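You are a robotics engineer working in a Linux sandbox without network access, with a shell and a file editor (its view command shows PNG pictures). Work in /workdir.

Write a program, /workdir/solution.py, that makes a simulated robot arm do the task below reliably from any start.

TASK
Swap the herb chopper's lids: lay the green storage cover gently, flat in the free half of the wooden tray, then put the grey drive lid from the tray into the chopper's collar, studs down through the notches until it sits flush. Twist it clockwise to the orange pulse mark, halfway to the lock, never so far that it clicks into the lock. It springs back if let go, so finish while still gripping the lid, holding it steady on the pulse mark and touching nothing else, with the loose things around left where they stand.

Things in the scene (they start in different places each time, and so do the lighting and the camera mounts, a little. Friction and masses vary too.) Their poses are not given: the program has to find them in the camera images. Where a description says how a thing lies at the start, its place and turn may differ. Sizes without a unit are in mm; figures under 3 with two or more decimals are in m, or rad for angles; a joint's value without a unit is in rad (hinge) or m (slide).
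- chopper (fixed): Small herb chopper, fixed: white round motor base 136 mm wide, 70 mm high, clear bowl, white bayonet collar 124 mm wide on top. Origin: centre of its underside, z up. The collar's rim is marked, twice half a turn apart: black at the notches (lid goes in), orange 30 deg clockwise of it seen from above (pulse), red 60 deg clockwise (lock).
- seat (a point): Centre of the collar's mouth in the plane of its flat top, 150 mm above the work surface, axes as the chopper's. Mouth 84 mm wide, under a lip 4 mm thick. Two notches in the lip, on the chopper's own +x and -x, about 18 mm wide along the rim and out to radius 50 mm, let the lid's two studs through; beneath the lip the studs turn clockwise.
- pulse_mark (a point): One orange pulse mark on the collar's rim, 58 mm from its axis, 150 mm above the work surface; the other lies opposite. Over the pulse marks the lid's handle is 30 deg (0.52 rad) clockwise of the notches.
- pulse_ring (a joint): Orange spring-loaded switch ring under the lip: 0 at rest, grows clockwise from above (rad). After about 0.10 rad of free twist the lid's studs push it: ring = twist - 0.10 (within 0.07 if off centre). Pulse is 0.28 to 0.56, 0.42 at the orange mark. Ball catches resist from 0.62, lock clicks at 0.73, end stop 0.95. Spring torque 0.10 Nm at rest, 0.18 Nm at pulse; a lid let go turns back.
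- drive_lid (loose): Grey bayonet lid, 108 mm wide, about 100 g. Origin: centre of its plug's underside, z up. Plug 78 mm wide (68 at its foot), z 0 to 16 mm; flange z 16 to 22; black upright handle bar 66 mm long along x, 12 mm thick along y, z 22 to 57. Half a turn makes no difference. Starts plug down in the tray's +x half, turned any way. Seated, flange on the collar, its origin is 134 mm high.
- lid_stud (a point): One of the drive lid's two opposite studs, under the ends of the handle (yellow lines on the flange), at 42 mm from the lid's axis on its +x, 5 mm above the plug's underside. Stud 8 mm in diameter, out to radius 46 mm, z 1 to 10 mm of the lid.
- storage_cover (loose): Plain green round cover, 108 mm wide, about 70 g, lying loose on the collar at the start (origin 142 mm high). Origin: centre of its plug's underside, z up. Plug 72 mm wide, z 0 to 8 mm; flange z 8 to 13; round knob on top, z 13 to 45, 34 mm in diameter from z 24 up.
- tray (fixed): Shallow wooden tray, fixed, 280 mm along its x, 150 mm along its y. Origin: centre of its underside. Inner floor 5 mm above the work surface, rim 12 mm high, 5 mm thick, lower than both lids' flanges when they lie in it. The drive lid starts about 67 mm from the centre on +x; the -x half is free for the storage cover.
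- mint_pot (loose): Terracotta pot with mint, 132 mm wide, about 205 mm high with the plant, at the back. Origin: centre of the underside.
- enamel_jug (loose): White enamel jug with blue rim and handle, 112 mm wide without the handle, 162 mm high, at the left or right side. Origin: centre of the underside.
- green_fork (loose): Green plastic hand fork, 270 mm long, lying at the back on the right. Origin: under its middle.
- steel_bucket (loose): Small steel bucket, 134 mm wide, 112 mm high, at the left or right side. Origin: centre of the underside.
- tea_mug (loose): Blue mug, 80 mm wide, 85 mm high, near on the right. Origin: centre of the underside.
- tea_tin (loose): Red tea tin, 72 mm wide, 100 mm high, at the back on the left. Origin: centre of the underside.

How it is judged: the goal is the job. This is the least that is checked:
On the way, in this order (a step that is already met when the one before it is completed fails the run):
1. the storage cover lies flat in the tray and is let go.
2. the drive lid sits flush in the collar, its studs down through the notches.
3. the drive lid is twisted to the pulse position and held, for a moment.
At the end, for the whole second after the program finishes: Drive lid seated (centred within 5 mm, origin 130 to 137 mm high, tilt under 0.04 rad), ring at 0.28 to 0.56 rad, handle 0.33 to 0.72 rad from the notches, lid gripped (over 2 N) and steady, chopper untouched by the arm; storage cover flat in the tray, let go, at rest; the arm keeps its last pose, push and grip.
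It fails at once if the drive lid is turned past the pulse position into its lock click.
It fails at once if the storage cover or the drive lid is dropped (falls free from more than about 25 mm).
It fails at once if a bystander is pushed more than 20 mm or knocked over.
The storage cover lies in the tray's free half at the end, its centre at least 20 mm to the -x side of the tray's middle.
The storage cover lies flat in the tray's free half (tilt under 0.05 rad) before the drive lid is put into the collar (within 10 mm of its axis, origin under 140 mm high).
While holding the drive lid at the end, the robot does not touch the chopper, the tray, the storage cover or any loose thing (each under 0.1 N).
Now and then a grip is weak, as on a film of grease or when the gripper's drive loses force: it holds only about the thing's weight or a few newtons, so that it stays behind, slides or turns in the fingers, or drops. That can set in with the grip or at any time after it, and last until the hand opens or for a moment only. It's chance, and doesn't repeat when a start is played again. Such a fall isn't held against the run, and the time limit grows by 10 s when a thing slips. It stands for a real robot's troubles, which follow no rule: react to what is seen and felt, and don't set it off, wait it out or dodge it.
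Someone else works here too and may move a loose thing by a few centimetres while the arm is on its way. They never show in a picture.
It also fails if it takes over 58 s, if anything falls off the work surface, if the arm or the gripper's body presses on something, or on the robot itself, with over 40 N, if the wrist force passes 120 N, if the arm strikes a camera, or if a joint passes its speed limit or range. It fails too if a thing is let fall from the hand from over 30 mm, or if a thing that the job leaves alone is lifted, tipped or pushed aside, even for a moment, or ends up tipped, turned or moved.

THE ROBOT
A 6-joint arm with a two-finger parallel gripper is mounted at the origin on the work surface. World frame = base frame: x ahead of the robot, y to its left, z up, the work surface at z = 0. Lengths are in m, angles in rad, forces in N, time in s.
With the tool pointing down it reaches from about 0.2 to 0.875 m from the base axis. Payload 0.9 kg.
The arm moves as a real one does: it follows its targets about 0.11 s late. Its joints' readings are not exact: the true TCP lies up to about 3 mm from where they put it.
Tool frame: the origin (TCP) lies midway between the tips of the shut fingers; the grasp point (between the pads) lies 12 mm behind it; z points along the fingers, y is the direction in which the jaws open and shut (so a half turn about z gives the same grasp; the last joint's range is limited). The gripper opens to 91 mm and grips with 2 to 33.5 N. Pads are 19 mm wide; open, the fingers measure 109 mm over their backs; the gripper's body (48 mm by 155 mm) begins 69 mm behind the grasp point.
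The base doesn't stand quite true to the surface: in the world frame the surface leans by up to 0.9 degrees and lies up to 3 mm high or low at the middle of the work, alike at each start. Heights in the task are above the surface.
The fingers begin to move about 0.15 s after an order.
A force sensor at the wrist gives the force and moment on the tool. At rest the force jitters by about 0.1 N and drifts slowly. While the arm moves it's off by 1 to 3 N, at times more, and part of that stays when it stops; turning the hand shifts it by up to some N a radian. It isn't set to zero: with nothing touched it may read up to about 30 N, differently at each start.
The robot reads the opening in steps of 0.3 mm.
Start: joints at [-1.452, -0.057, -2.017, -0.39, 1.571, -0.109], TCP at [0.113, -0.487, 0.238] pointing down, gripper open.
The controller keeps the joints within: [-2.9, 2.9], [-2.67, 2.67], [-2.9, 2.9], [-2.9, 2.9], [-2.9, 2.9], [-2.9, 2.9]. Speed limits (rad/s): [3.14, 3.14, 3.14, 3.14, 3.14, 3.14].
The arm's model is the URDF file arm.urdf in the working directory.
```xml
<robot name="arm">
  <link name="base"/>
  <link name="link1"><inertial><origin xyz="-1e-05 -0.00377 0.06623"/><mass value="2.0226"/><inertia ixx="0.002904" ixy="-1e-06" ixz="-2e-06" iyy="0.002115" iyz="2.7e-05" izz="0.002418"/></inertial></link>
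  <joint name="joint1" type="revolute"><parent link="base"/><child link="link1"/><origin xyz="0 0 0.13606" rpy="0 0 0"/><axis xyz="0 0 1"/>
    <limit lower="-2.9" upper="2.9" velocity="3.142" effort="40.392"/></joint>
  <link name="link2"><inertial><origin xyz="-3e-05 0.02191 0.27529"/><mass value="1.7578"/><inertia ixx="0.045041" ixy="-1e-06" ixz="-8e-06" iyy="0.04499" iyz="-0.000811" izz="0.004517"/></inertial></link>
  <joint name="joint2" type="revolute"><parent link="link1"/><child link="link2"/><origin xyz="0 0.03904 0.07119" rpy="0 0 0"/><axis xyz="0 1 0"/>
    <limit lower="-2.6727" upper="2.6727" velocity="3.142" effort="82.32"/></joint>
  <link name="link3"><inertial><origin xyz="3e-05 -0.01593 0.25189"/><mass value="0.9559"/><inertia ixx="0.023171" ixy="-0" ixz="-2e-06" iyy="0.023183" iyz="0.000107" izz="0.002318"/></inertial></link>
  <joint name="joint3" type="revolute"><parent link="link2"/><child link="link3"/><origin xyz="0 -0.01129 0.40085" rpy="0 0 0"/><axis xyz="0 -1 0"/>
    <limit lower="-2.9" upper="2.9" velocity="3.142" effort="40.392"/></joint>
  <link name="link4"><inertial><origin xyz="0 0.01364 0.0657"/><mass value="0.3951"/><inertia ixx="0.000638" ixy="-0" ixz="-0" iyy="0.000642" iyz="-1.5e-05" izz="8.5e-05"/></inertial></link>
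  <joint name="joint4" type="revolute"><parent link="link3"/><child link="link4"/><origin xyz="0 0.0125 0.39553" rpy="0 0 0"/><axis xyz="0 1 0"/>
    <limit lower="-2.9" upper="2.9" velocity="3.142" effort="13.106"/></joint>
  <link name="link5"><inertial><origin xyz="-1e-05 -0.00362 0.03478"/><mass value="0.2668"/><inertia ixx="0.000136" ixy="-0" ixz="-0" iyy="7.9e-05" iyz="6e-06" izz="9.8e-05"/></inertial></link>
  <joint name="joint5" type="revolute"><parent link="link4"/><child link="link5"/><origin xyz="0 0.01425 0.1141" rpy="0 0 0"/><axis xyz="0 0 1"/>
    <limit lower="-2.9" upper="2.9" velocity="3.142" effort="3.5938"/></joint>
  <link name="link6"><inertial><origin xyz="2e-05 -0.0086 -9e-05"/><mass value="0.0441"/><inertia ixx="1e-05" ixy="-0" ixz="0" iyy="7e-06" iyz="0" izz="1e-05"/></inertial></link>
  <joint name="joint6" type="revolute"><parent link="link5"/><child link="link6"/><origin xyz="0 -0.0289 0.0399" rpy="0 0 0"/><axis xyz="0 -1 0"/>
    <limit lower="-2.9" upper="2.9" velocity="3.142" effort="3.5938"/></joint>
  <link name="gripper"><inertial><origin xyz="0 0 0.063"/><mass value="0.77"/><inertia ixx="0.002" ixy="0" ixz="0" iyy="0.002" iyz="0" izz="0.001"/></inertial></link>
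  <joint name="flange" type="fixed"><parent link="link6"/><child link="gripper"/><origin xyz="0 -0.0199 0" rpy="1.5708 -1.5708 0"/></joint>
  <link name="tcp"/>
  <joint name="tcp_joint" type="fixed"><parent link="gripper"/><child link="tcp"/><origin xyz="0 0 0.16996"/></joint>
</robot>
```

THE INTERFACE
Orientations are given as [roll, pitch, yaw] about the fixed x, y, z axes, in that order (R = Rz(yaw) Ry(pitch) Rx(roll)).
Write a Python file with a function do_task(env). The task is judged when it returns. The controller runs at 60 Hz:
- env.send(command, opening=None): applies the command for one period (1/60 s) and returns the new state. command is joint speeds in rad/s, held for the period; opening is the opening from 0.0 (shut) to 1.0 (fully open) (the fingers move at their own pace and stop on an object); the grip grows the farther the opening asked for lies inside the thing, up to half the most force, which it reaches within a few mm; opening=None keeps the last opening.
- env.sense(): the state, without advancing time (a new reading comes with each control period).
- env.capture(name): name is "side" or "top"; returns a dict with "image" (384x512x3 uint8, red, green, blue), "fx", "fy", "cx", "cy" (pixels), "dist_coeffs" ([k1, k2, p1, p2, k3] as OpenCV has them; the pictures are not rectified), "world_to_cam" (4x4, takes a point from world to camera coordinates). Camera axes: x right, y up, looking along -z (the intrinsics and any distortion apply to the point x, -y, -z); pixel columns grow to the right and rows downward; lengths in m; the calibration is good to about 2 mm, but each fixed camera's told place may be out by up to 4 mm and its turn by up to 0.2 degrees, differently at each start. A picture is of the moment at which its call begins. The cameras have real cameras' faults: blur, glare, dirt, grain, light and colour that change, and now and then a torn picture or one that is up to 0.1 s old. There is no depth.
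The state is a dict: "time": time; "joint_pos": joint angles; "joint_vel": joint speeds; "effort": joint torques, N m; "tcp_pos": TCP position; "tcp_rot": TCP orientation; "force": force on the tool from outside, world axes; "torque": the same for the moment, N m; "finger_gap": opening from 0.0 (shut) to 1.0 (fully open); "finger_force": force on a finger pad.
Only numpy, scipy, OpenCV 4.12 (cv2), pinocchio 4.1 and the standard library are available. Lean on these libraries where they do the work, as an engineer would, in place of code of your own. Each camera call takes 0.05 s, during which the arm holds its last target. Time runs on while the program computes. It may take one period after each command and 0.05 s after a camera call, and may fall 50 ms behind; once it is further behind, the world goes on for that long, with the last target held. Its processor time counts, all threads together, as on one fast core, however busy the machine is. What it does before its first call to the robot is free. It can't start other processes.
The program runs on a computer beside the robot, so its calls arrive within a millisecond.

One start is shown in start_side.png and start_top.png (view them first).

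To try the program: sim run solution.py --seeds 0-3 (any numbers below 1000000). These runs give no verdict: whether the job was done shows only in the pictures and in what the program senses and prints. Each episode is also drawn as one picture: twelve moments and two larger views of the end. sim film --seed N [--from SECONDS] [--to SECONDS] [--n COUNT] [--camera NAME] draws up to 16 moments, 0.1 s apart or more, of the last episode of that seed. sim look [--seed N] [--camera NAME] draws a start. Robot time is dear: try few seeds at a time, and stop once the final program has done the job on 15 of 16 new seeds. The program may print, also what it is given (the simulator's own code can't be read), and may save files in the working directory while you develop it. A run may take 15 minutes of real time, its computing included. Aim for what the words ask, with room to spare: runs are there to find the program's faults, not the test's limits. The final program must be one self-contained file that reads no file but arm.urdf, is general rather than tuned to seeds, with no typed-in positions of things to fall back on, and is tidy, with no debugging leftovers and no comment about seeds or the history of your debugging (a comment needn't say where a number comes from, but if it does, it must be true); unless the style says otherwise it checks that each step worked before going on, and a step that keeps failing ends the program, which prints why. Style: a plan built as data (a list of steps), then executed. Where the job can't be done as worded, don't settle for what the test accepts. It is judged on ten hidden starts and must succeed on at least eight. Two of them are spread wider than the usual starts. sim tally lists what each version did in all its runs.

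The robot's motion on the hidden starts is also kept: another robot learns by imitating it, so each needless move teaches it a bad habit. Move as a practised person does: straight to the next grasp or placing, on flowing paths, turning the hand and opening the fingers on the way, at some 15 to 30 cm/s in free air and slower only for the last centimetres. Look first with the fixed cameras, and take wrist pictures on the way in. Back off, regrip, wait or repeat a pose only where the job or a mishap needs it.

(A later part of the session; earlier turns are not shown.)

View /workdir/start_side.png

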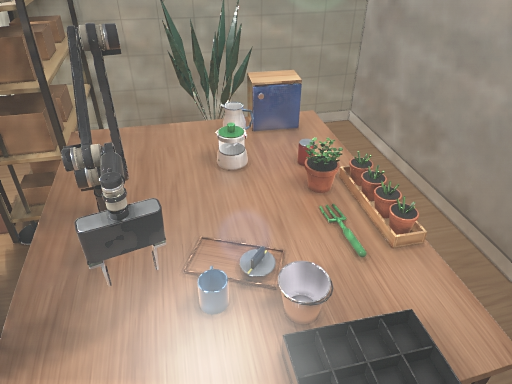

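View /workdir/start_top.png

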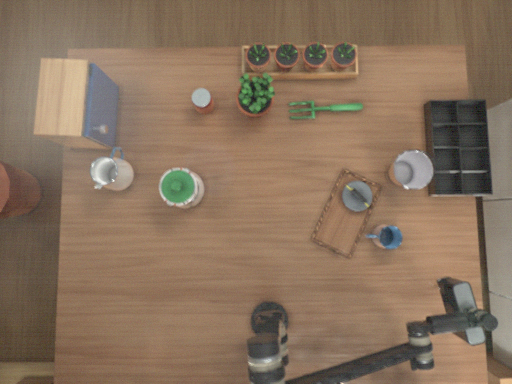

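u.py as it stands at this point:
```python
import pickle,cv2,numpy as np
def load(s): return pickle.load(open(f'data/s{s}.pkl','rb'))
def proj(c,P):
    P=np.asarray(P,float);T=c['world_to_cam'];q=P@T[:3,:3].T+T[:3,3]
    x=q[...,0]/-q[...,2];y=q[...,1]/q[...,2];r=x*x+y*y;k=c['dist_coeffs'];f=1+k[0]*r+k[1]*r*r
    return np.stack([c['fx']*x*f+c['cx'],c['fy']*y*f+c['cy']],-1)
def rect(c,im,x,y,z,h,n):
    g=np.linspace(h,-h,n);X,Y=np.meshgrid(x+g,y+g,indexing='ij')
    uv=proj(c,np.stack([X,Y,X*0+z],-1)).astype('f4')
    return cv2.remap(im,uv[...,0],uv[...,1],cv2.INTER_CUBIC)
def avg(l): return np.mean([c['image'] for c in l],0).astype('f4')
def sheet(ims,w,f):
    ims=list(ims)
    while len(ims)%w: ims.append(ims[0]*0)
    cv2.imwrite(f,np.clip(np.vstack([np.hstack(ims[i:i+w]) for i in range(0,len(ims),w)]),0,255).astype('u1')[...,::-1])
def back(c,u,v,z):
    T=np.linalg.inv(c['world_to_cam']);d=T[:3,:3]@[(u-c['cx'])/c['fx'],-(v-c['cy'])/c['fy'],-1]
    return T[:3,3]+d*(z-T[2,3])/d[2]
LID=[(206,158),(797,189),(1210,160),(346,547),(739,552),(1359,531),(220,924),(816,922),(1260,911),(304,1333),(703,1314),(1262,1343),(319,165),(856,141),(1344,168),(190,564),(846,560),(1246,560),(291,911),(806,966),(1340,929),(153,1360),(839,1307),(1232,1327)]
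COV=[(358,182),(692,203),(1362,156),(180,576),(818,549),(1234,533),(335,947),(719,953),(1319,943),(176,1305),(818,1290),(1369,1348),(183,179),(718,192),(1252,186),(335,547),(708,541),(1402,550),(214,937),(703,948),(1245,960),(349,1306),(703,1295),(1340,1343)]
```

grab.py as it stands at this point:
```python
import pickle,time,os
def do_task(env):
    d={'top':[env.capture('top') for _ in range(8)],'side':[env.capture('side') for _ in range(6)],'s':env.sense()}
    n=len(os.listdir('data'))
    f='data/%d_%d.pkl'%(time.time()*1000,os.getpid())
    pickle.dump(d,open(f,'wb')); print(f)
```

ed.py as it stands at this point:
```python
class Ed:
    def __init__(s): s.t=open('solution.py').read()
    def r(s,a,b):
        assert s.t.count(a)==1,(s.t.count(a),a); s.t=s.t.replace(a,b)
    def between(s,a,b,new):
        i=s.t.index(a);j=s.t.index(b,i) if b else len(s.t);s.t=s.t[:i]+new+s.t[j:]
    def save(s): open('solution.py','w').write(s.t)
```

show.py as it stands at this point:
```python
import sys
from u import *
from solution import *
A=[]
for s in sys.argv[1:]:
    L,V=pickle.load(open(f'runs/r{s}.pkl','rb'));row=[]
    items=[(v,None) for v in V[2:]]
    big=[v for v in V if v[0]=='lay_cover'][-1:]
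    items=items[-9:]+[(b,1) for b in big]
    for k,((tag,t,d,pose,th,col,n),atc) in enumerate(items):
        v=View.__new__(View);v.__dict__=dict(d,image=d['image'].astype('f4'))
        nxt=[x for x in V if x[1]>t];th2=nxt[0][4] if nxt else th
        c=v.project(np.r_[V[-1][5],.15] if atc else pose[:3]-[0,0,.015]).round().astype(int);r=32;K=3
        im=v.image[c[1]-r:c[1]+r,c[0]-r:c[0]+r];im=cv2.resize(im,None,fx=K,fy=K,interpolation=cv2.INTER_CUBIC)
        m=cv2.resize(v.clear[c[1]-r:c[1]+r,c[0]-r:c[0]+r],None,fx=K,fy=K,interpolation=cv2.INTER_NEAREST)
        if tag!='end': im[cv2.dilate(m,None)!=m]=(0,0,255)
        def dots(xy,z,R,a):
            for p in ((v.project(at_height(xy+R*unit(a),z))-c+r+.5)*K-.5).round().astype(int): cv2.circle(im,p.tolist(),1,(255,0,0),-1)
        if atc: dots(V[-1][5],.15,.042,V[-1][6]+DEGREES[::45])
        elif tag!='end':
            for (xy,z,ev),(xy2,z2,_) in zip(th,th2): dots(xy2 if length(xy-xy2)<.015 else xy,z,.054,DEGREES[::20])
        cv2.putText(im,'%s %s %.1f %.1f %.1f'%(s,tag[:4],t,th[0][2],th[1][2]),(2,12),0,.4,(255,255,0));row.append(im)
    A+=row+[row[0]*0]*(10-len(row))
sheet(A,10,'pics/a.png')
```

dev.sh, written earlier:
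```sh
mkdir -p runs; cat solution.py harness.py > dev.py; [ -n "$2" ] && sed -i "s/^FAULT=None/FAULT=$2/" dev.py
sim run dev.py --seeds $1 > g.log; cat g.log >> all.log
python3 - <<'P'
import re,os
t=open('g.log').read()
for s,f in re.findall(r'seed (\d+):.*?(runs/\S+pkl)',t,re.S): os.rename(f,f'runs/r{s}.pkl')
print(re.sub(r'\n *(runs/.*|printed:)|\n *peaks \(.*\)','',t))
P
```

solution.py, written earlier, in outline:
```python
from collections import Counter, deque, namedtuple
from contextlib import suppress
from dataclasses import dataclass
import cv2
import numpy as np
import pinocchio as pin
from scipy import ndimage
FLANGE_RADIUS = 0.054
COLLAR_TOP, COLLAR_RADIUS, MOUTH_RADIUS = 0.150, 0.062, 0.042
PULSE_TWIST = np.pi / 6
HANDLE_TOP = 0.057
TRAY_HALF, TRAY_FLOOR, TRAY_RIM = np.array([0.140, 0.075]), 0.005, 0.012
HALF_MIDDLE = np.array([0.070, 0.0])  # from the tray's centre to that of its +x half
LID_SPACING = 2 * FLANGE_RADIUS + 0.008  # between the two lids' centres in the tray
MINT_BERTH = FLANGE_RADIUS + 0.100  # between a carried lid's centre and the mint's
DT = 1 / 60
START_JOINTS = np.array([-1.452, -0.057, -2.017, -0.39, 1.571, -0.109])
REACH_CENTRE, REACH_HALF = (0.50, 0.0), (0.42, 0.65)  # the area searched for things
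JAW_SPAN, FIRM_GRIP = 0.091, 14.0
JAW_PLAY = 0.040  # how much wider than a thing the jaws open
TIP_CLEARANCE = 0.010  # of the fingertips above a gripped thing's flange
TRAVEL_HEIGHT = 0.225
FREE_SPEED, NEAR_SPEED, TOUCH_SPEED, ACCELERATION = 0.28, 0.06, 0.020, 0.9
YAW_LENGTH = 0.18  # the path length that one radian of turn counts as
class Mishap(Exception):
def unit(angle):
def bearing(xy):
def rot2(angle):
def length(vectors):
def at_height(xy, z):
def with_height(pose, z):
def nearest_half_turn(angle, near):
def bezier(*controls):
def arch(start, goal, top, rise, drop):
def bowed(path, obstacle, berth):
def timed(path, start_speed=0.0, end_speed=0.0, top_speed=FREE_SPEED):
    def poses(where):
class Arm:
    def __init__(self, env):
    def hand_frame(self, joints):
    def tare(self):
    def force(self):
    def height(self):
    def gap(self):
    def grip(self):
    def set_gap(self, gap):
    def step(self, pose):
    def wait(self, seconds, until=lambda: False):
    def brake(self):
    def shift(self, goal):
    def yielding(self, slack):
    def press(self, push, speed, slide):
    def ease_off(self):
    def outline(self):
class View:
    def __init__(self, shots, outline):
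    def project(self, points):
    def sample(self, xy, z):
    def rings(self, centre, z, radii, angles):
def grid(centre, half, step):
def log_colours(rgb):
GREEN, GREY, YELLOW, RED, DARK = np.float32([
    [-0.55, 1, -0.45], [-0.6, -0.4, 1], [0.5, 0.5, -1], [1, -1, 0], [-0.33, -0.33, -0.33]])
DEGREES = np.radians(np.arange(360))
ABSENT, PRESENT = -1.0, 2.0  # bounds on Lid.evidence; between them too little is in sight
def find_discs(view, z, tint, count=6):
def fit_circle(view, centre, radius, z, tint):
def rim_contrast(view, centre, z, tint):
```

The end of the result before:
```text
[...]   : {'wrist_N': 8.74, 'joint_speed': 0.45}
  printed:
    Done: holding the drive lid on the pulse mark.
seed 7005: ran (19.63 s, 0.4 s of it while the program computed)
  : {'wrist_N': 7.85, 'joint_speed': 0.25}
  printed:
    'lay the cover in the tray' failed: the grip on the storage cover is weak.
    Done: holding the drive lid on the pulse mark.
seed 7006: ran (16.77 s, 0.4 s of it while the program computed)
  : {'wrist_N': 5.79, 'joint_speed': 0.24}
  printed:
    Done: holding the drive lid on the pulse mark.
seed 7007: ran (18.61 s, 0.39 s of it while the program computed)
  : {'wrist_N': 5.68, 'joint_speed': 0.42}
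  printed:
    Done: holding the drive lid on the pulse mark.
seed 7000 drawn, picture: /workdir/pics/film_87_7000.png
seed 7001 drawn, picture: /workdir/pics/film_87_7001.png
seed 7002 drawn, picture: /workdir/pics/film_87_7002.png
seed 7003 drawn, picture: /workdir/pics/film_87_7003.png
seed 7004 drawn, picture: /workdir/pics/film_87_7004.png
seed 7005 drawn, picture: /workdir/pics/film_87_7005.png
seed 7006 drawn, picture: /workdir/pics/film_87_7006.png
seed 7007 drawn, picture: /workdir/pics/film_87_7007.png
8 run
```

```bash
cd /workdir; sim run solution.py --seeds 7008-7015 | sed 's/peaks (.*)//' | grep -v drawn | tee f2.log; python3 - <<'E'
import cv2,glob,numpy as np
from u import sheet
for k in(0,8):
    A=[]
    for s in range(7000+k,7008+k):
        im=cv2.imread(glob.glob(f'pics/film_*_{s}.png')[0])[...,::-1]
        A.append(np.hstack([cv2.resize(im[:225,:300],(600,450))[110:400,190:480],im[785:1075,790:1080],im[770:1060,110:490]]))
    sheet(A,2,f'pics/e{k}.png')
E
```

View /workdir/pics/e0.png

View /workdir/pics/e8.png

```text
seed 7008: ran (18.56 s, 0.39 s of it while the program computed)
  : {'wrist_N': 6.0, 'joint_speed': 0.25}
  printed:
    'grip the storage cover' failed: the grip on the storage cover is weak.
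    Done: holding the drive lid on the pulse mark.
seed 7009: ran (27.0 s, 0.38 s of it while the program computed)
  : {'wrist_N': 6.1, 'joint_speed': 0.24}
  printed:
    'move it to its own half' failed: the grip on the drive lid is weak.
    Done: holding the drive lid on the pulse mark.
seed 7010: ran (18.07 s, 0.4 s of it while the program computed)
  : {'wrist_N': 5.75, 'joint_speed': 0.37}
  printed:
    Done: holding the drive lid on the pulse mark.
seed 7011: ran (23.18 s, 0.4 s of it while the program computed)
  : {'wrist_N': 8.19, 'joint_speed': 0.39}
  printed:
    Done: holding the drive lid on the pulse mark.
seed 7012: ran (16.82 s, 0.39 s of it while the program computed)
  : {'wrist_N': 5.86, 'joint_speed': 0.36}
  printed:
    Done: holding the drive lid on the pulse mark.
seed 7013: ran (19.2 s, 0.4 s of it while the program computed)
  : {'wrist_N': 9.33, 'joint_speed': 0.37}
  printed:
    Done: holding the drive lid on the pulse mark.
seed 7014: ran (4.82 s, 0.67 s of it while the program computed)
  : {'wrist_N': 0.12, 'joint_speed': 0.0}
  printed:
    Stopped: the cover, the drive lid and the tray are not all to be seen.
seed 7015: ran (16.5 s, 0.4 s of it while the program computed)
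  : {'wrist_N': 6.88, 'joint_speed': 0.3}
  printed:
    Done: holding the drive lid on the pulse mark.
8 run
Traceback (most recent call last):
  File "<stdin>", line 6, in <module>
IndexError: list index out of range
```

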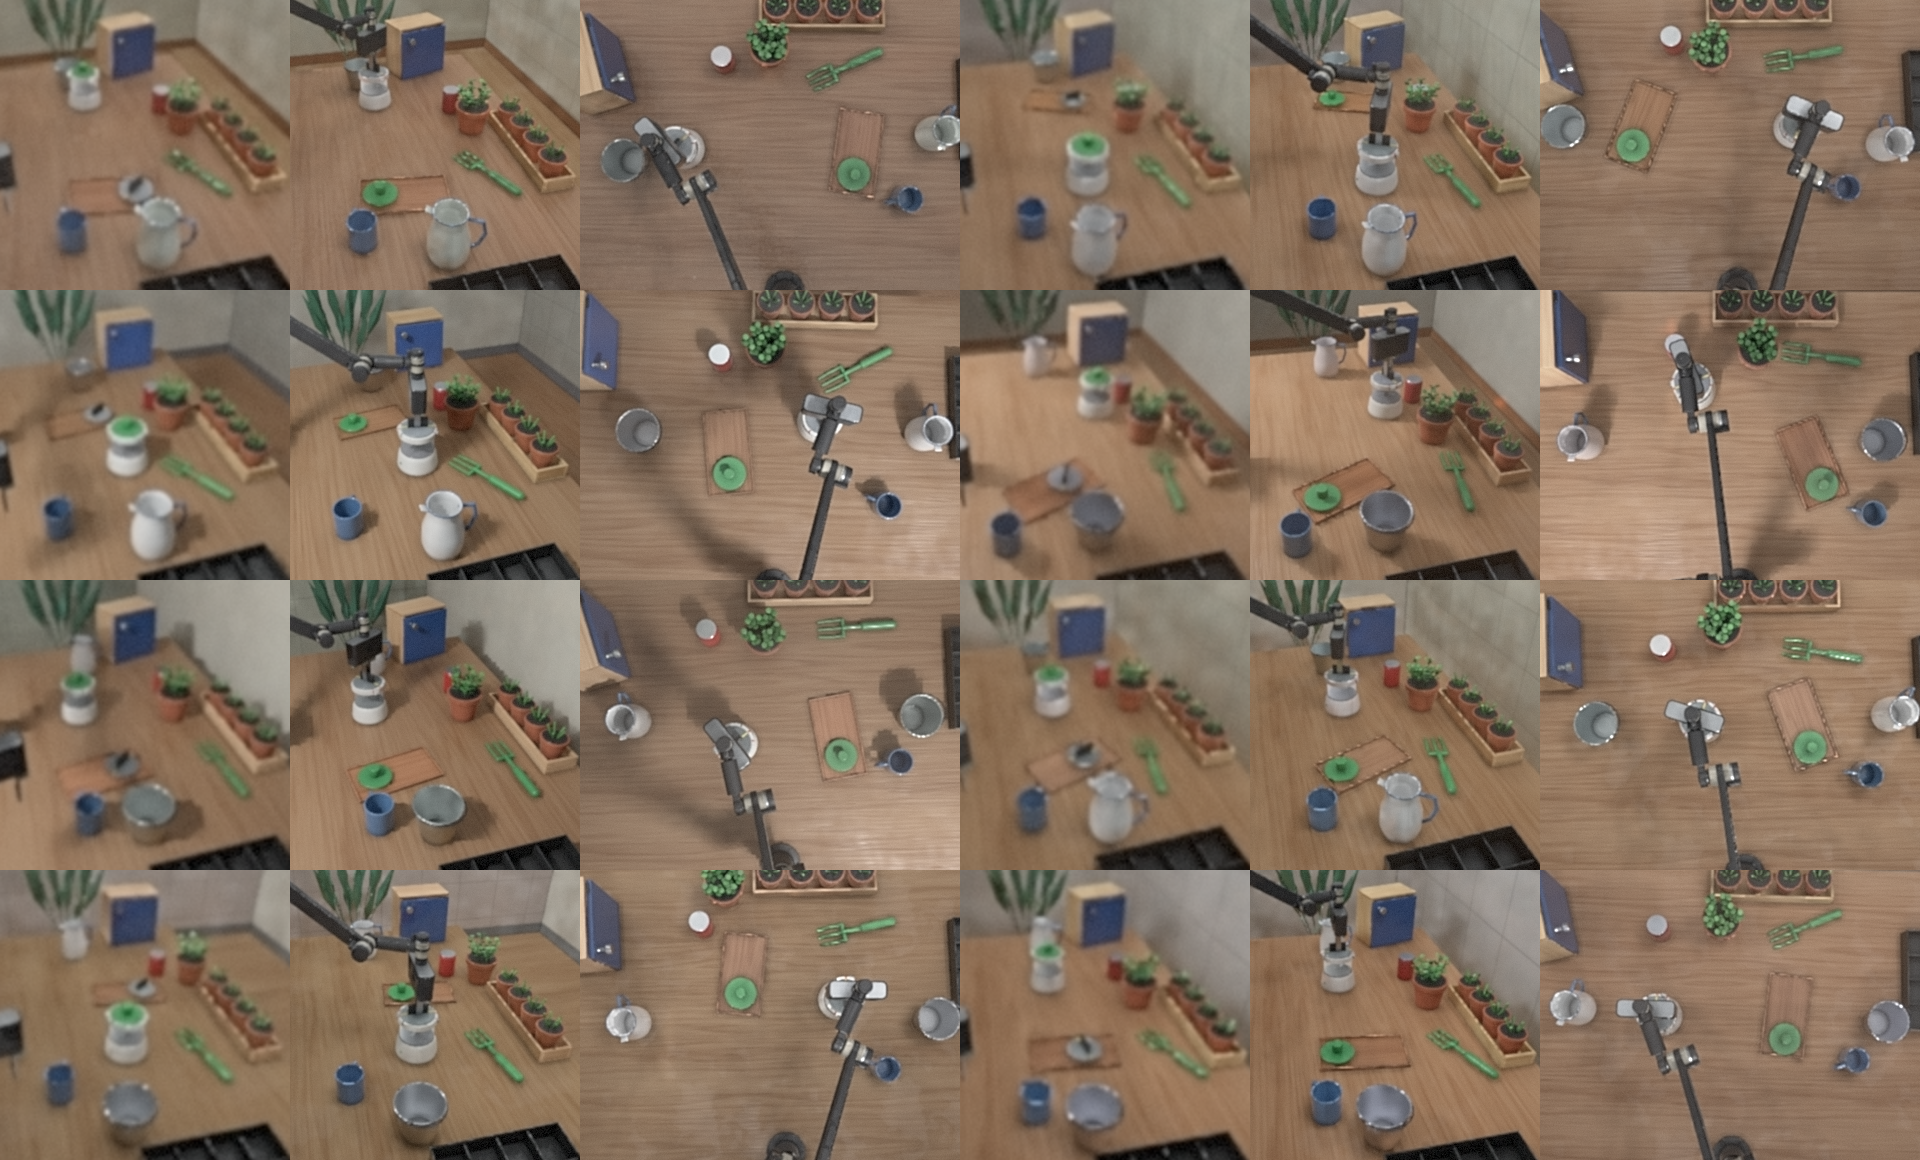

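```text
The path /workdir/pics/e8.png does not exist. Please provide a valid path.
```

```bash
cd /workdir; ls pics | grep 70; sim run grab.py --seeds 7014 > g.log; mv $(grep -o 'data/.*pkl' g.log) data/s7014.pkl; python3 - <<'E'
from u import *
from solution import *
import glob
d=load(7014);v=View(d['top'],([],[]));s=View(d['side'],([],[]))
print([(round(float(a),2),p.round(2),round(float(mottling(v,p,.155)),2)) for a,p in find_discs(v,.155,GREEN)])
print([(round(float(a),2),p.round(2),round(float(match_handle(v,p,.027,.006)[0]),2)) for a,p in find_discs(v,.027,GREY,12)])
sheet([cv2.resize(x.image,None,fx=1.8,fy=1.8) for x in(v,s)],2,'pics/a.png')
A=[]
for f in sorted(glob.glob('pics/film_*_70*.png'),key=lambda f:f[-8:])[8:]:
    im=cv2.imread(f)[...,::-1];print(f)
    A.append(np.hstack([cv2.resize(im[:225,:300],(600,450))[110:400,190:480],im[785:1075,790:1080],im[770:1060,110:490]]))
sheet(A,2,'pics/e8.png')
E
```

View /workdir/pics/a.png

View /workdir/pics/e8.png

```text
film_87_7000.png
film_87_7001.png
film_87_7002.png
film_87_7003.png
film_87_7004.png
film_87_7005.png
film_87_7006.png
film_87_7007.png
film_95_7008.png
film_95_7009.png
film_95_7010.png
film_95_7011.png
film_95_7012.png
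film_95_7013.png
film_95_7015.png
[(0.91, array([0.54, 0.16]), 0.02), (0.8, array([0.16, 0.26]), 0.0), (0.75, array([0.22, 0.3 ]), 0.0), (0.67, array([0.74, 0.1 ]), 0.12), (0.62, array([0.19, 0.3 ]), 0.0), (0.58, array([ 0.2, -0.3]), 0.01)]
[(1.0, array([0.16, 0.16]), 0.0), (1.0, array([0.15, 0.16]), 0.0), (1.0, array([0.16, 0.24]), 0.0), (1.0, array([0.16, 0.24]), 0.0), (1.0, array([0.16, 0.25]), 0.0), (1.0, array([0.16, 0.28]), 0.0), (1.0, array([0.16, 0.16]), 0.0), (1.0, array([0.16, 0.16]), 0.0), (1.0, array([0.16, 0.32]), 0.0), (1.0, array([0.16, 0.33]), 0.0), (1.0, array([0.16, 0.21]), 0.0), (1.0, array([0.16, 0.31]), 0.0)]
pics/film_95_7008.png
pics/film_95_7009.png
pics/film_95_7010.png
pics/film_95_7011.png
pics/film_95_7012.png
pics/film_95_7013.png
pics/film_95_7015.png
```

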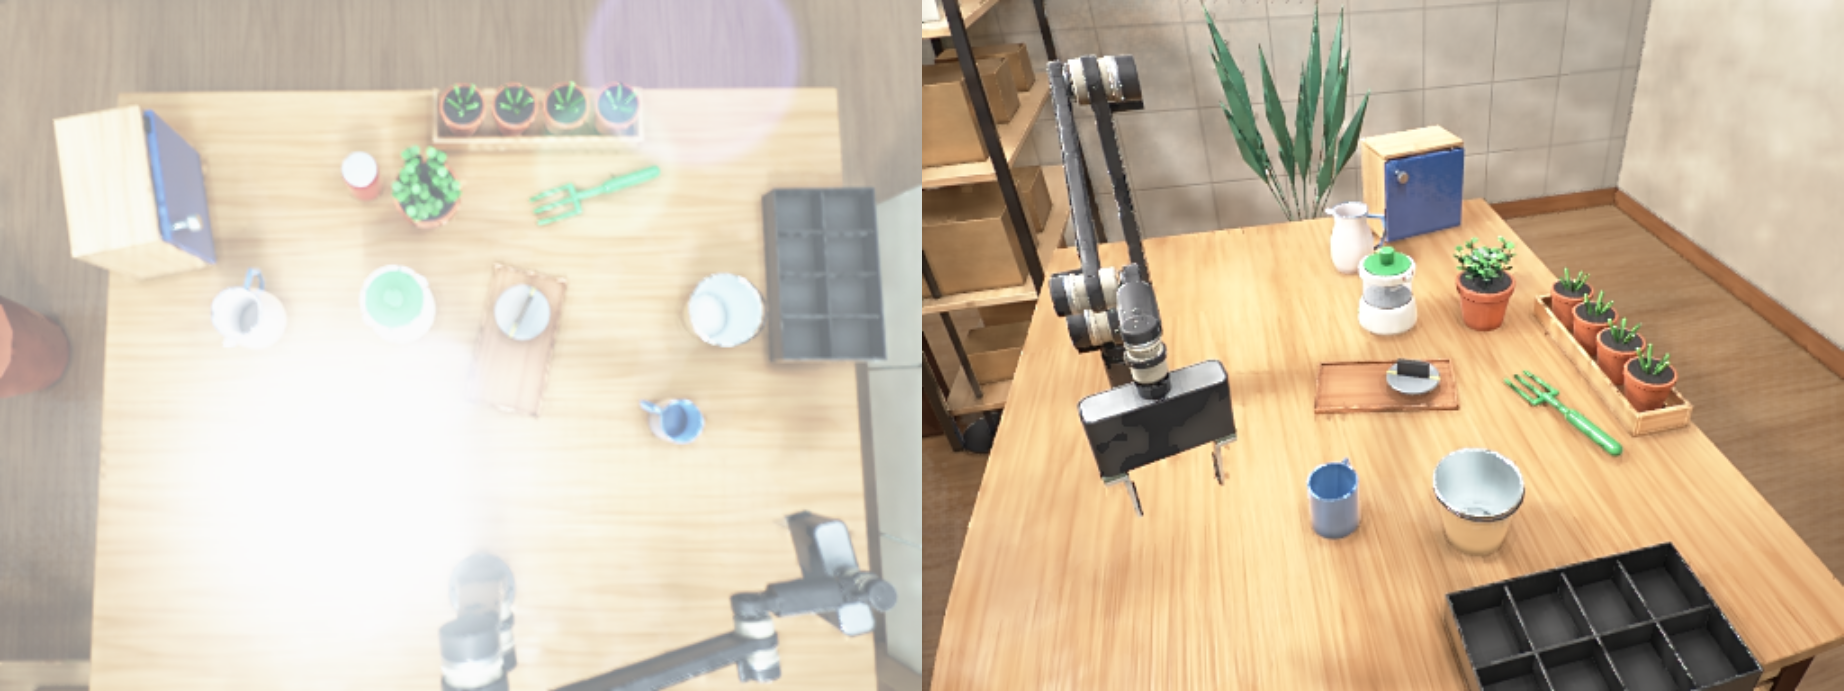

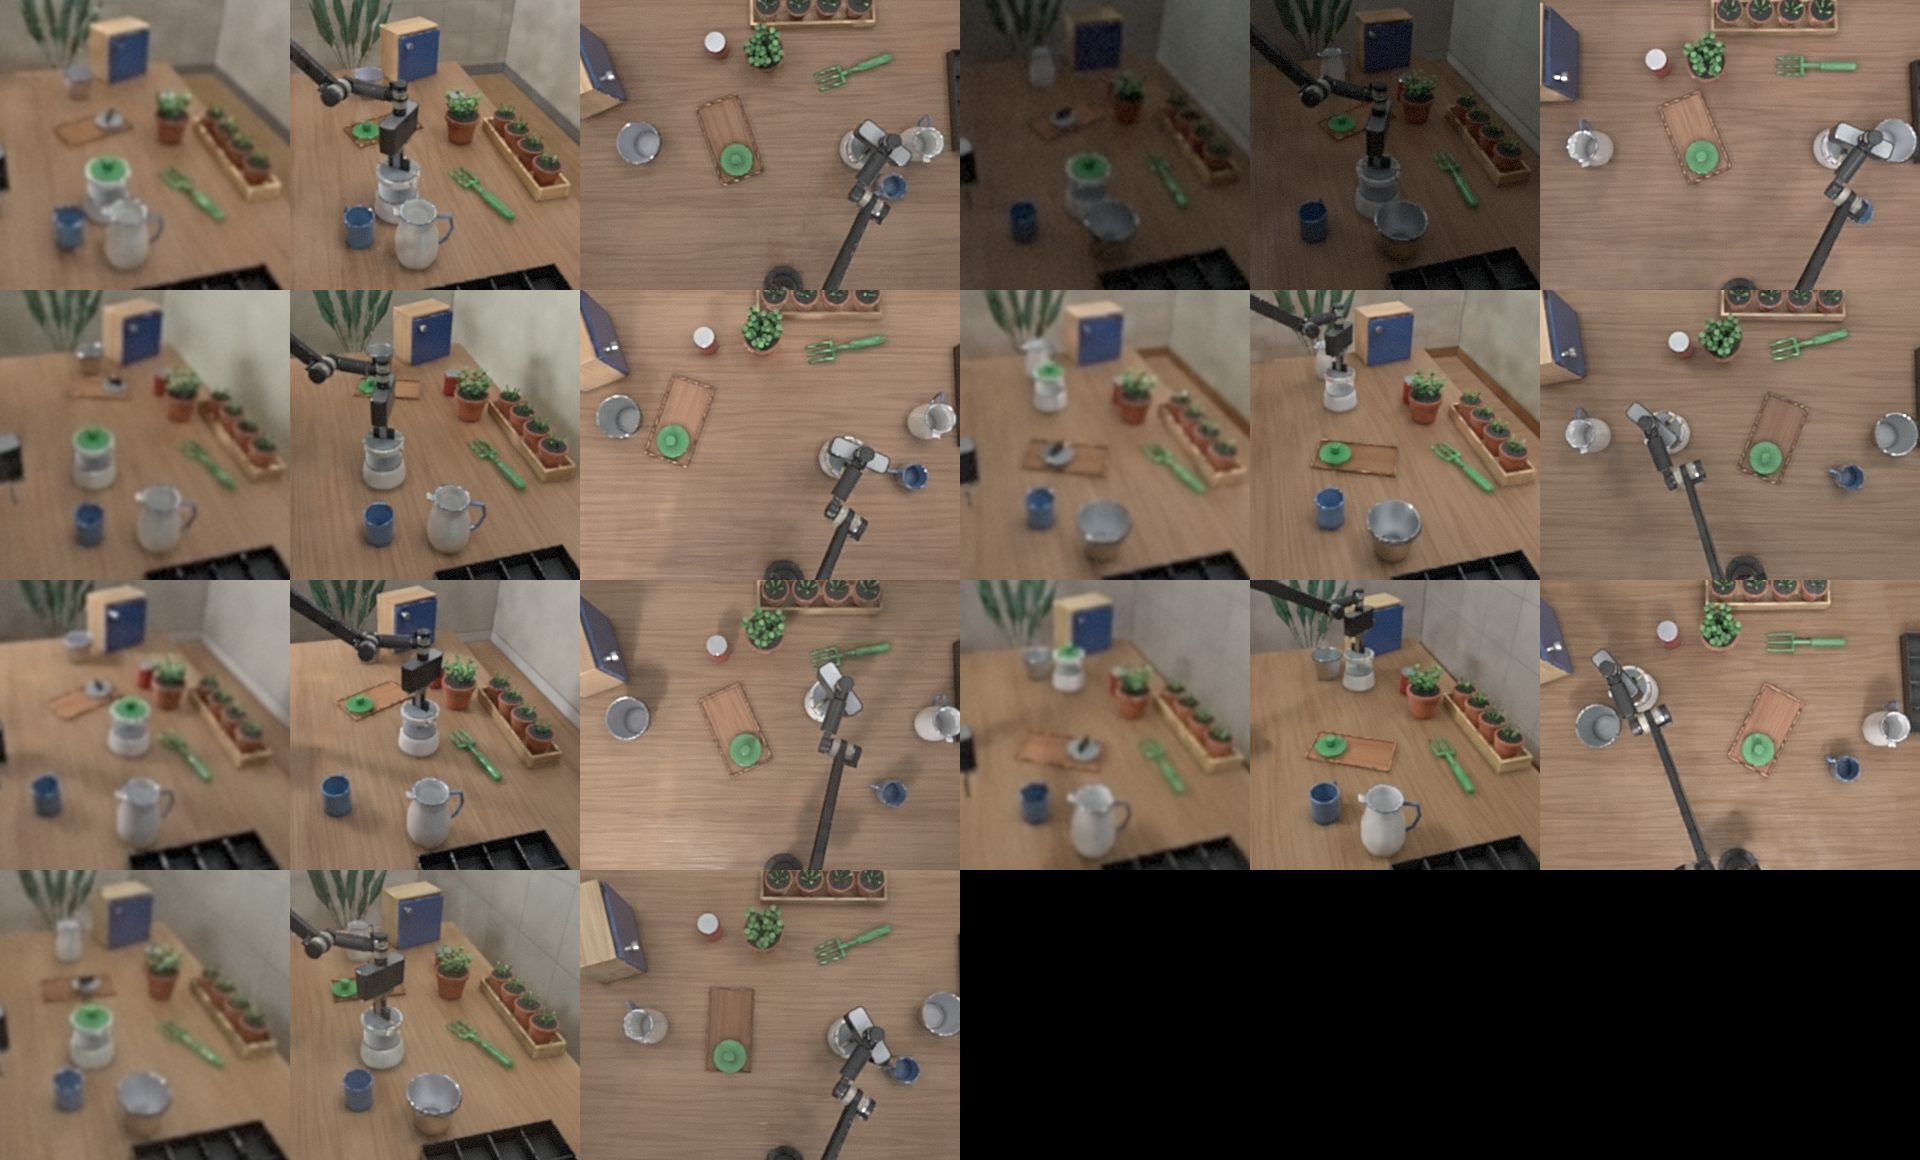

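```bash
cd /workdir; cp solution.py prev.py; python3 - <<'E'
from ed import *
e=Ed()
e.r('''    match = cv2.matchTemplate(tinted, disc, cv2.TM_CCOEFF_NORMED) * clear[n:-n, n:-n]
''','''    match = cv2.matchTemplate(tinted, disc, cv2.TM_CCOEFF_NORMED) * clear[n:-n, n:-n]
    contrast = cv2.matchTemplate(tinted, disc, cv2.TM_CCOEFF) / (disc.var() * disc.size)
    match *= contrast > FAINTEST  # a correlation means nothing where glare has washed all out
''')
e.r('max(np.median(contrast), 0.05)','max(np.median(contrast), FAINTEST)')
e.r('ABSENT, PRESENT =','FAINTEST = 0.015  # the least step in log colour that counts as an edge\nABSENT, PRESENT =')
e.save()
from u import *;import glob,re,solution,prev
class Env:
    def __init__(s,d): s.d=d;s.i=0
    def sense(s): return s.d['s']
    def capture(s,c): s.i+=1;return s.d[c][s.i%6]
same=0
for f in glob.glob('data/s*.pkl'):
    d=pickle.load(open(f,'rb'));j=solution.Job(Env(d));j.survey()
    if '7014' in f: print(j.on_tray(j.lid.xy),j.tray_turn,j.lid.contrast,j.cover.contrast,j.mint,j.notches,solution.find_tray((j.look(6),j.look(3,'side')),j.lid.xy));continue
    k=prev.Job(Env(d));k.survey();g=lambda j:np.r_[j.lid.xy,j.cover.xy,j.tray,j.notches];same+=np.allclose(g(j),g(k))
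print(same,'identical')
E
bash dev.sh 7014; python3 show.py 7014
```

View /workdir/pics/a.png

```text
[0.052 0.006] -0.21079632679489538 0.15986967086791992 0.1000868149476446 [0.748 0.104] -0.13962634015954611 (array([ 0.47614834, -0.07841549]), np.float64(-0.21079632679489538), np.float32(0.5580708))
36 identical
seed 7014: ran (17.2 s, 0.42 s of it while the program computed): {'wrist_N': 6.98, 'joint_speed': 0.28}
     0.9 survey lid [52.  6.] 2.67 collar [538.5 157.8] -0.14
     8.4 lower -1.2 [-2.5  0.9  7.8] moved 
     8.8 lay_cover lid [52.  6.] 2.67 collar [538.5 157.4] -0.14 cover [-71.   2.] off [-0.8  0.4] [-0.6 -1.2]
     14.0 lower -0.1 [-0.6 -0.7  4. ] moved [-0.1 -0.1]
     15.6 twist [ 2.9 -0.7  6.1] gap 11.9 z 165.9 [ 0.7 -1.2]
    Done: holding the drive lid on the pulse mark.
seed 7014 drawn, picture: /workdir/pics/film_97_7014.png
1 run
```

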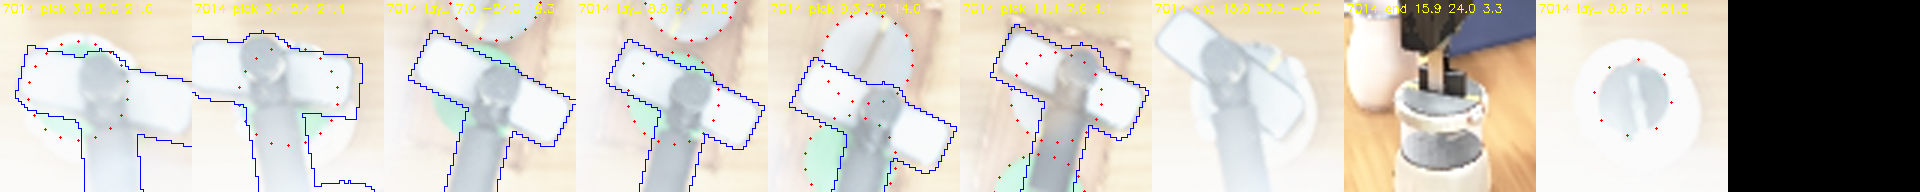

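```bash
cd /workdir; for r in 8100-8107 8108-8115; do sim run solution.py --seeds $r | sed 's/peaks (.*)//' | grep -v 'drawn\|printed'; done; python3 - <<'E'
import cv2,glob,numpy as np
from u import sheet
A=[]
for f in sorted(glob.glob('pics/film_*_81??.png'),key=lambda f:f[-8:]):
    im=cv2.imread(f)[...,::-1]
    A.append(np.hstack([cv2.resize(im[:225,:300],(600,450))[110:400,190:480],im[785:1075,790:1080],im[770:1060,110:490]]))
print(len(A));sheet(A[:8],2,'pics/e0.png');sheet(A[8:],2,'pics/e8.png')
E
sim tally solution.py | tail -20; grep -n -i 'seed\|debug\|open(' solution.py
```

View /workdir/pics/e0.png

View /workdir/pics/e8.png

```text
seed 8100: ran (22.76 s, 0.41 s of it while the program computed)
  : {'wrist_N': 5.94, 'joint_speed': 0.44}
    Done: holding the drive lid on the pulse mark.
seed 8101: ran (23.79 s, 0.41 s of it while the program computed)
  : {'wrist_N': 5.56, 'joint_speed': 0.35}
    Done: holding the drive lid on the pulse mark.
seed 8102: ran (16.98 s, 0.42 s of it while the program computed)
  : {'wrist_N': 5.98, 'joint_speed': 0.43}
    Done: holding the drive lid on the pulse mark.
seed 8103: ran (16.81 s, 0.41 s of it while the program computed)
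  : {'wrist_N': 6.69, 'joint_speed': 0.23}
    Done: holding the drive lid on the pulse mark.
seed 8104: ran (17.98 s, 0.43 s of it while the program computed)
  : {'wrist_N': 6.19, 'joint_speed': 0.29}
    Done: holding the drive lid on the pulse mark.
seed 8105: ran (17.52 s, 0.41 s of it while the program computed)
  : {'wrist_N': 8.19, 'joint_speed': 0.29}
    Done: holding the drive lid on the pulse mark.
seed 8106: ran (17.42 s, 0.42 s of it while the program computed)
  : {'wrist_N': 8.82, 'joint_speed': 0.26}
    Done: holding the drive lid on the pulse mark.
seed 8107: ran (18.67 s, 0.42 s of it while the program computed)
  : {'wrist_N': 7.29, 'joint_speed': 0.31}
    Done: holding the drive lid on the pulse mark.
8 run
seed 8108: ran (16.29 s, 0.44 s of it while the program computed)
  : {'wrist_N': 6.68, 'joint_speed': 0.31}
    Done: holding the drive lid on the pulse mark.
seed 8109: ran (16.93 s, 0.42 s of it while the program computed)
  : {'wrist_N': 5.34, 'joint_speed': 0.39}
    Done: holding the drive lid on the pulse mark.
seed 8110: ran (18.39 s, 0.41 s of it while the program computed)
  : {'wrist_N': 5.59, 'joint_speed': 0.37}
    Done: holding the drive lid on the pulse mark.
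seed 8111: ran (18.25 s, 0.42 s of it while the program computed)
  : {'wrist_N': 6.1, 'joint_speed': 0.25}
    Done: holding the drive lid on the pulse mark.
seed 8112: ran (18.34 s, 0.39 s of it while the program computed)
  : {'wrist_N': 5.88, 'joint_speed': 0.29}
    Done: holding the drive lid on the pulse mark.
seed 8113: ran (18.11 s, 0.41 s of it while the program computed)
  : {'wrist_N': 6.19, 'joint_speed': 0.26}
    Done: holding the drive lid on the pulse mark.
seed 8114: ran (25.8 s, 0.4 s of it while the program computed)
  : {'wrist_N': 7.05, 'joint_speed': 0.3}
    Done: holding the drive lid on the pulse mark.
seed 8115: ran (23.53 s, 0.4 s of it while the program computed)
  : {'wrist_N': 6.54, 'joint_speed': 0.26}
    Done: holding the drive lid on the pulse mark.
8 run
16
versions 1-13: 64 runs
version 14, dev.py: 1 runs, on seeds 217; peak wrist force 7 N, highest fall 0 mm, largest shift of a thing to be left alone 0 mm
version 15, dev.py: 1 runs, on seeds 202; peak wrist force 22 N, highest fall 15 mm, largest shift of a thing to be left alone 0 mm
version 16, dev.py: 1 runs, on seeds 204; peak wrist force 6 N, highest fall 120 mm, largest shift of a thing to be left alone 0 mm
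version 17, dev.py: 1 runs, on seeds 205; peak wrist force 6 N, highest fall 21 mm, largest shift of a thing to be left alone 0 mm
version 18, dev.py: 4 runs, on seeds 61,102,115,134; peak wrist force 6 N, highest fall 0 mm, largest shift of a thing to be left alone 0 mm
version 19, solution.py: 4 runs, on seeds 5000-5003; peak wrist force 21 N, highest fall 2 mm, largest shift of a thing to be left alone 0 mm
version 20, dev.py: 1 runs, on seeds 5000; peak wrist force 25 N, highest fall 0 mm, largest shift of a thing to be left alone 0 mm
version 21, dev.py: 2 runs, on seeds 9,5000; peak wrist force 9 N, highest fall 0 mm, largest shift of a thing to be left alone 0 mm
version 22, dev.py: 1 runs, on seeds 212; peak wrist force 6 N, highest fall 130 mm, largest shift of a thing to be left alone 0 mm
version 23, solution.py: 16 runs, on seeds 7000-7015; peak wrist force 9 N, highest fall 0 mm, largest shift of a thing to be left alone 0 mm
version 24, dev.py: 1 runs, on seeds 7014; peak wrist force 7 N, highest fall 0 mm, largest shift of a thing to be left alone 0 mm
version 25, solution.py as it stands: 16 runs, on seeds 8100-8115; peak wrist force 9 N, highest fall 0 mm, largest shift of a thing to be left alone 0 mm
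```

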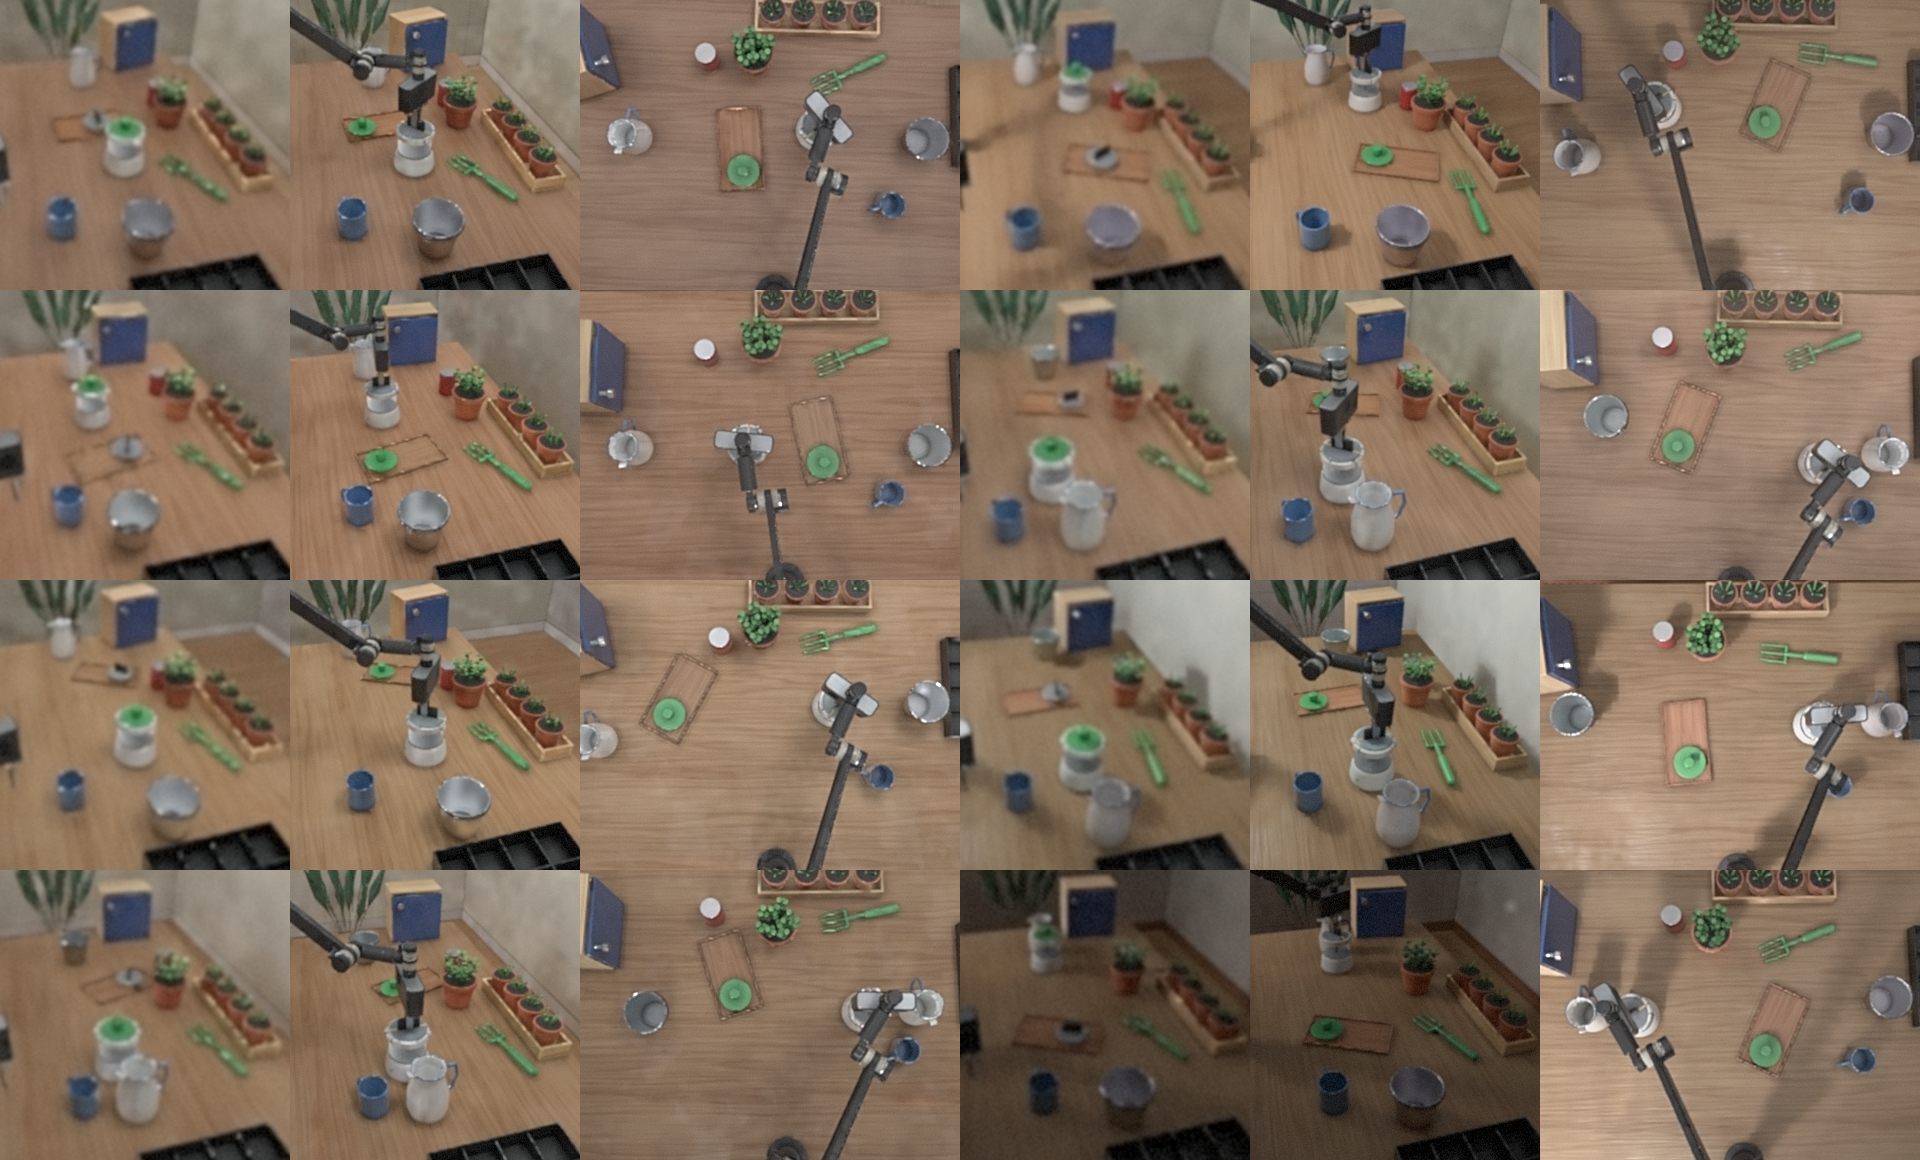

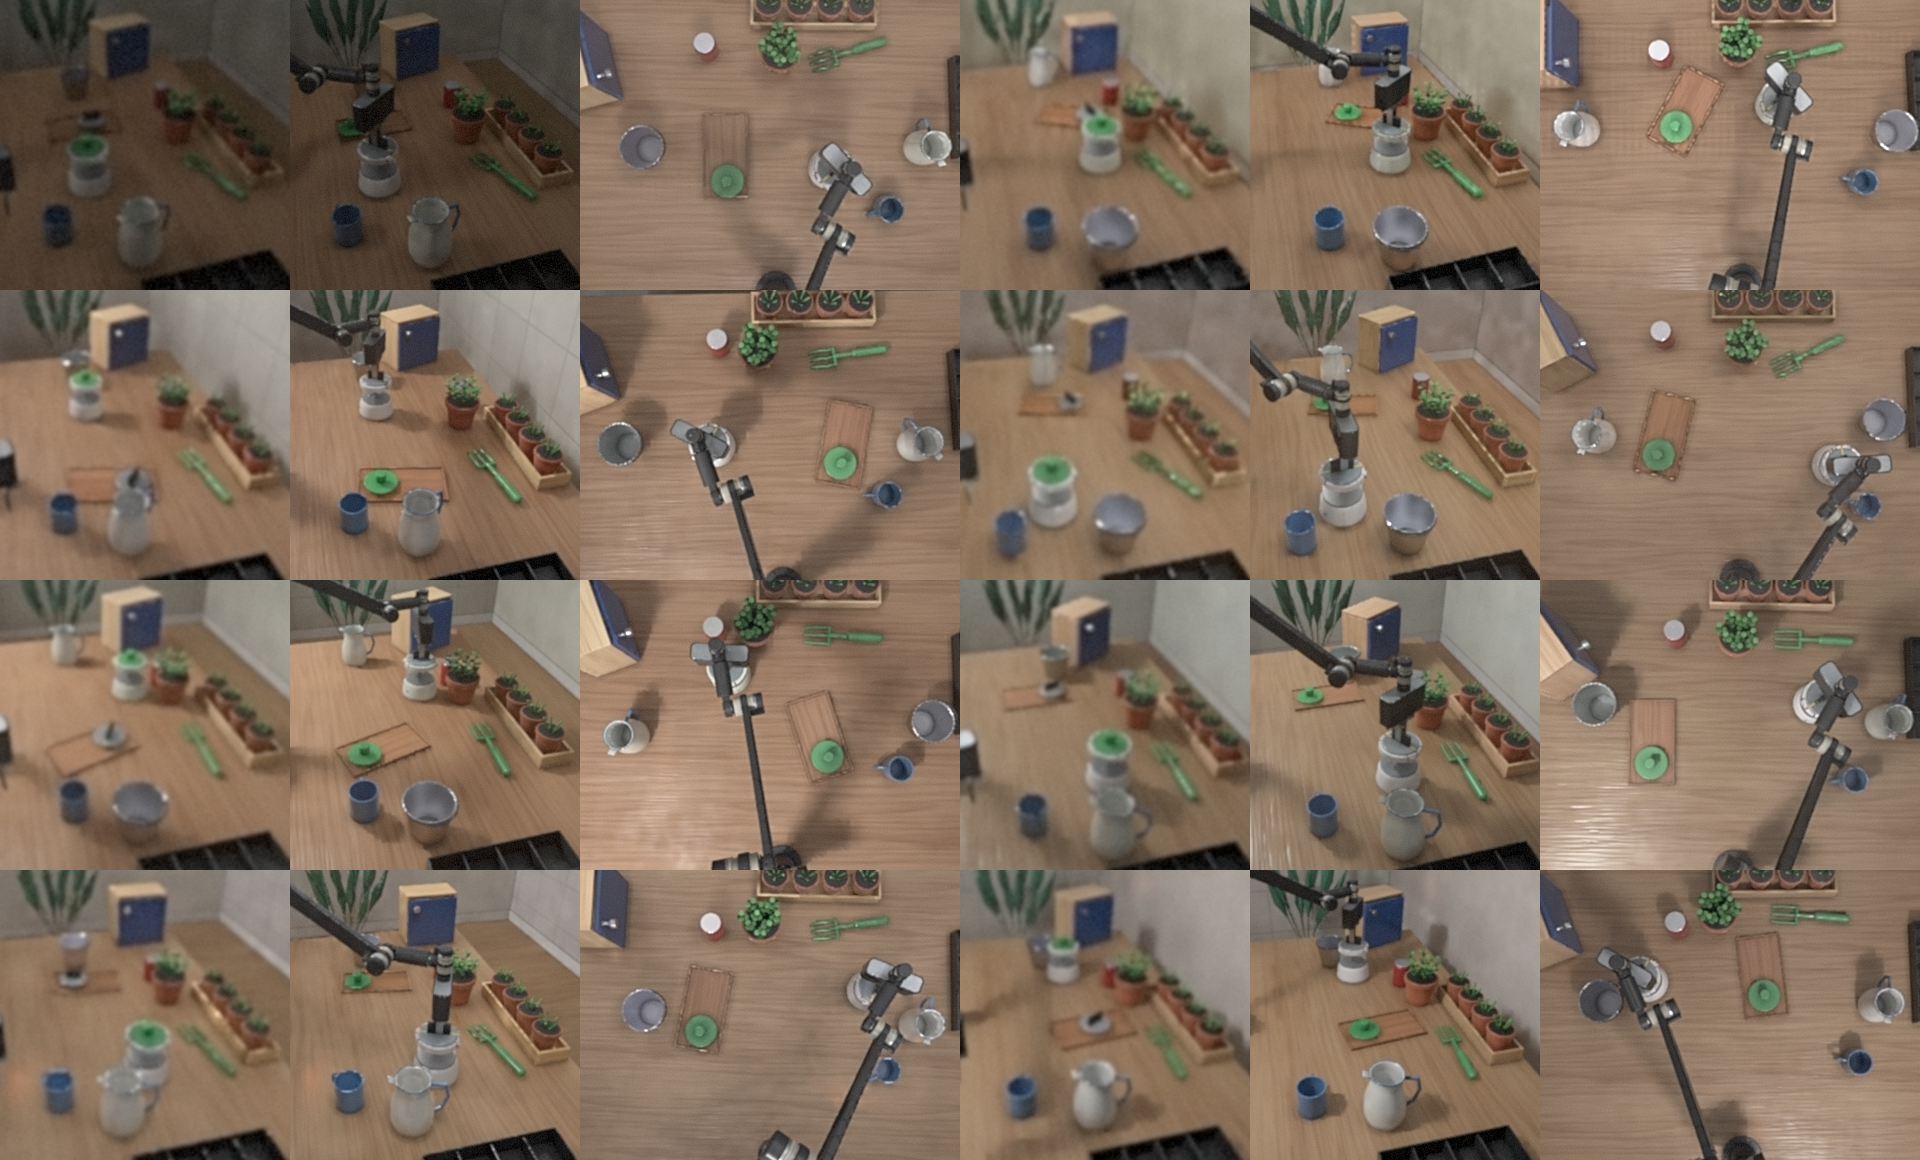

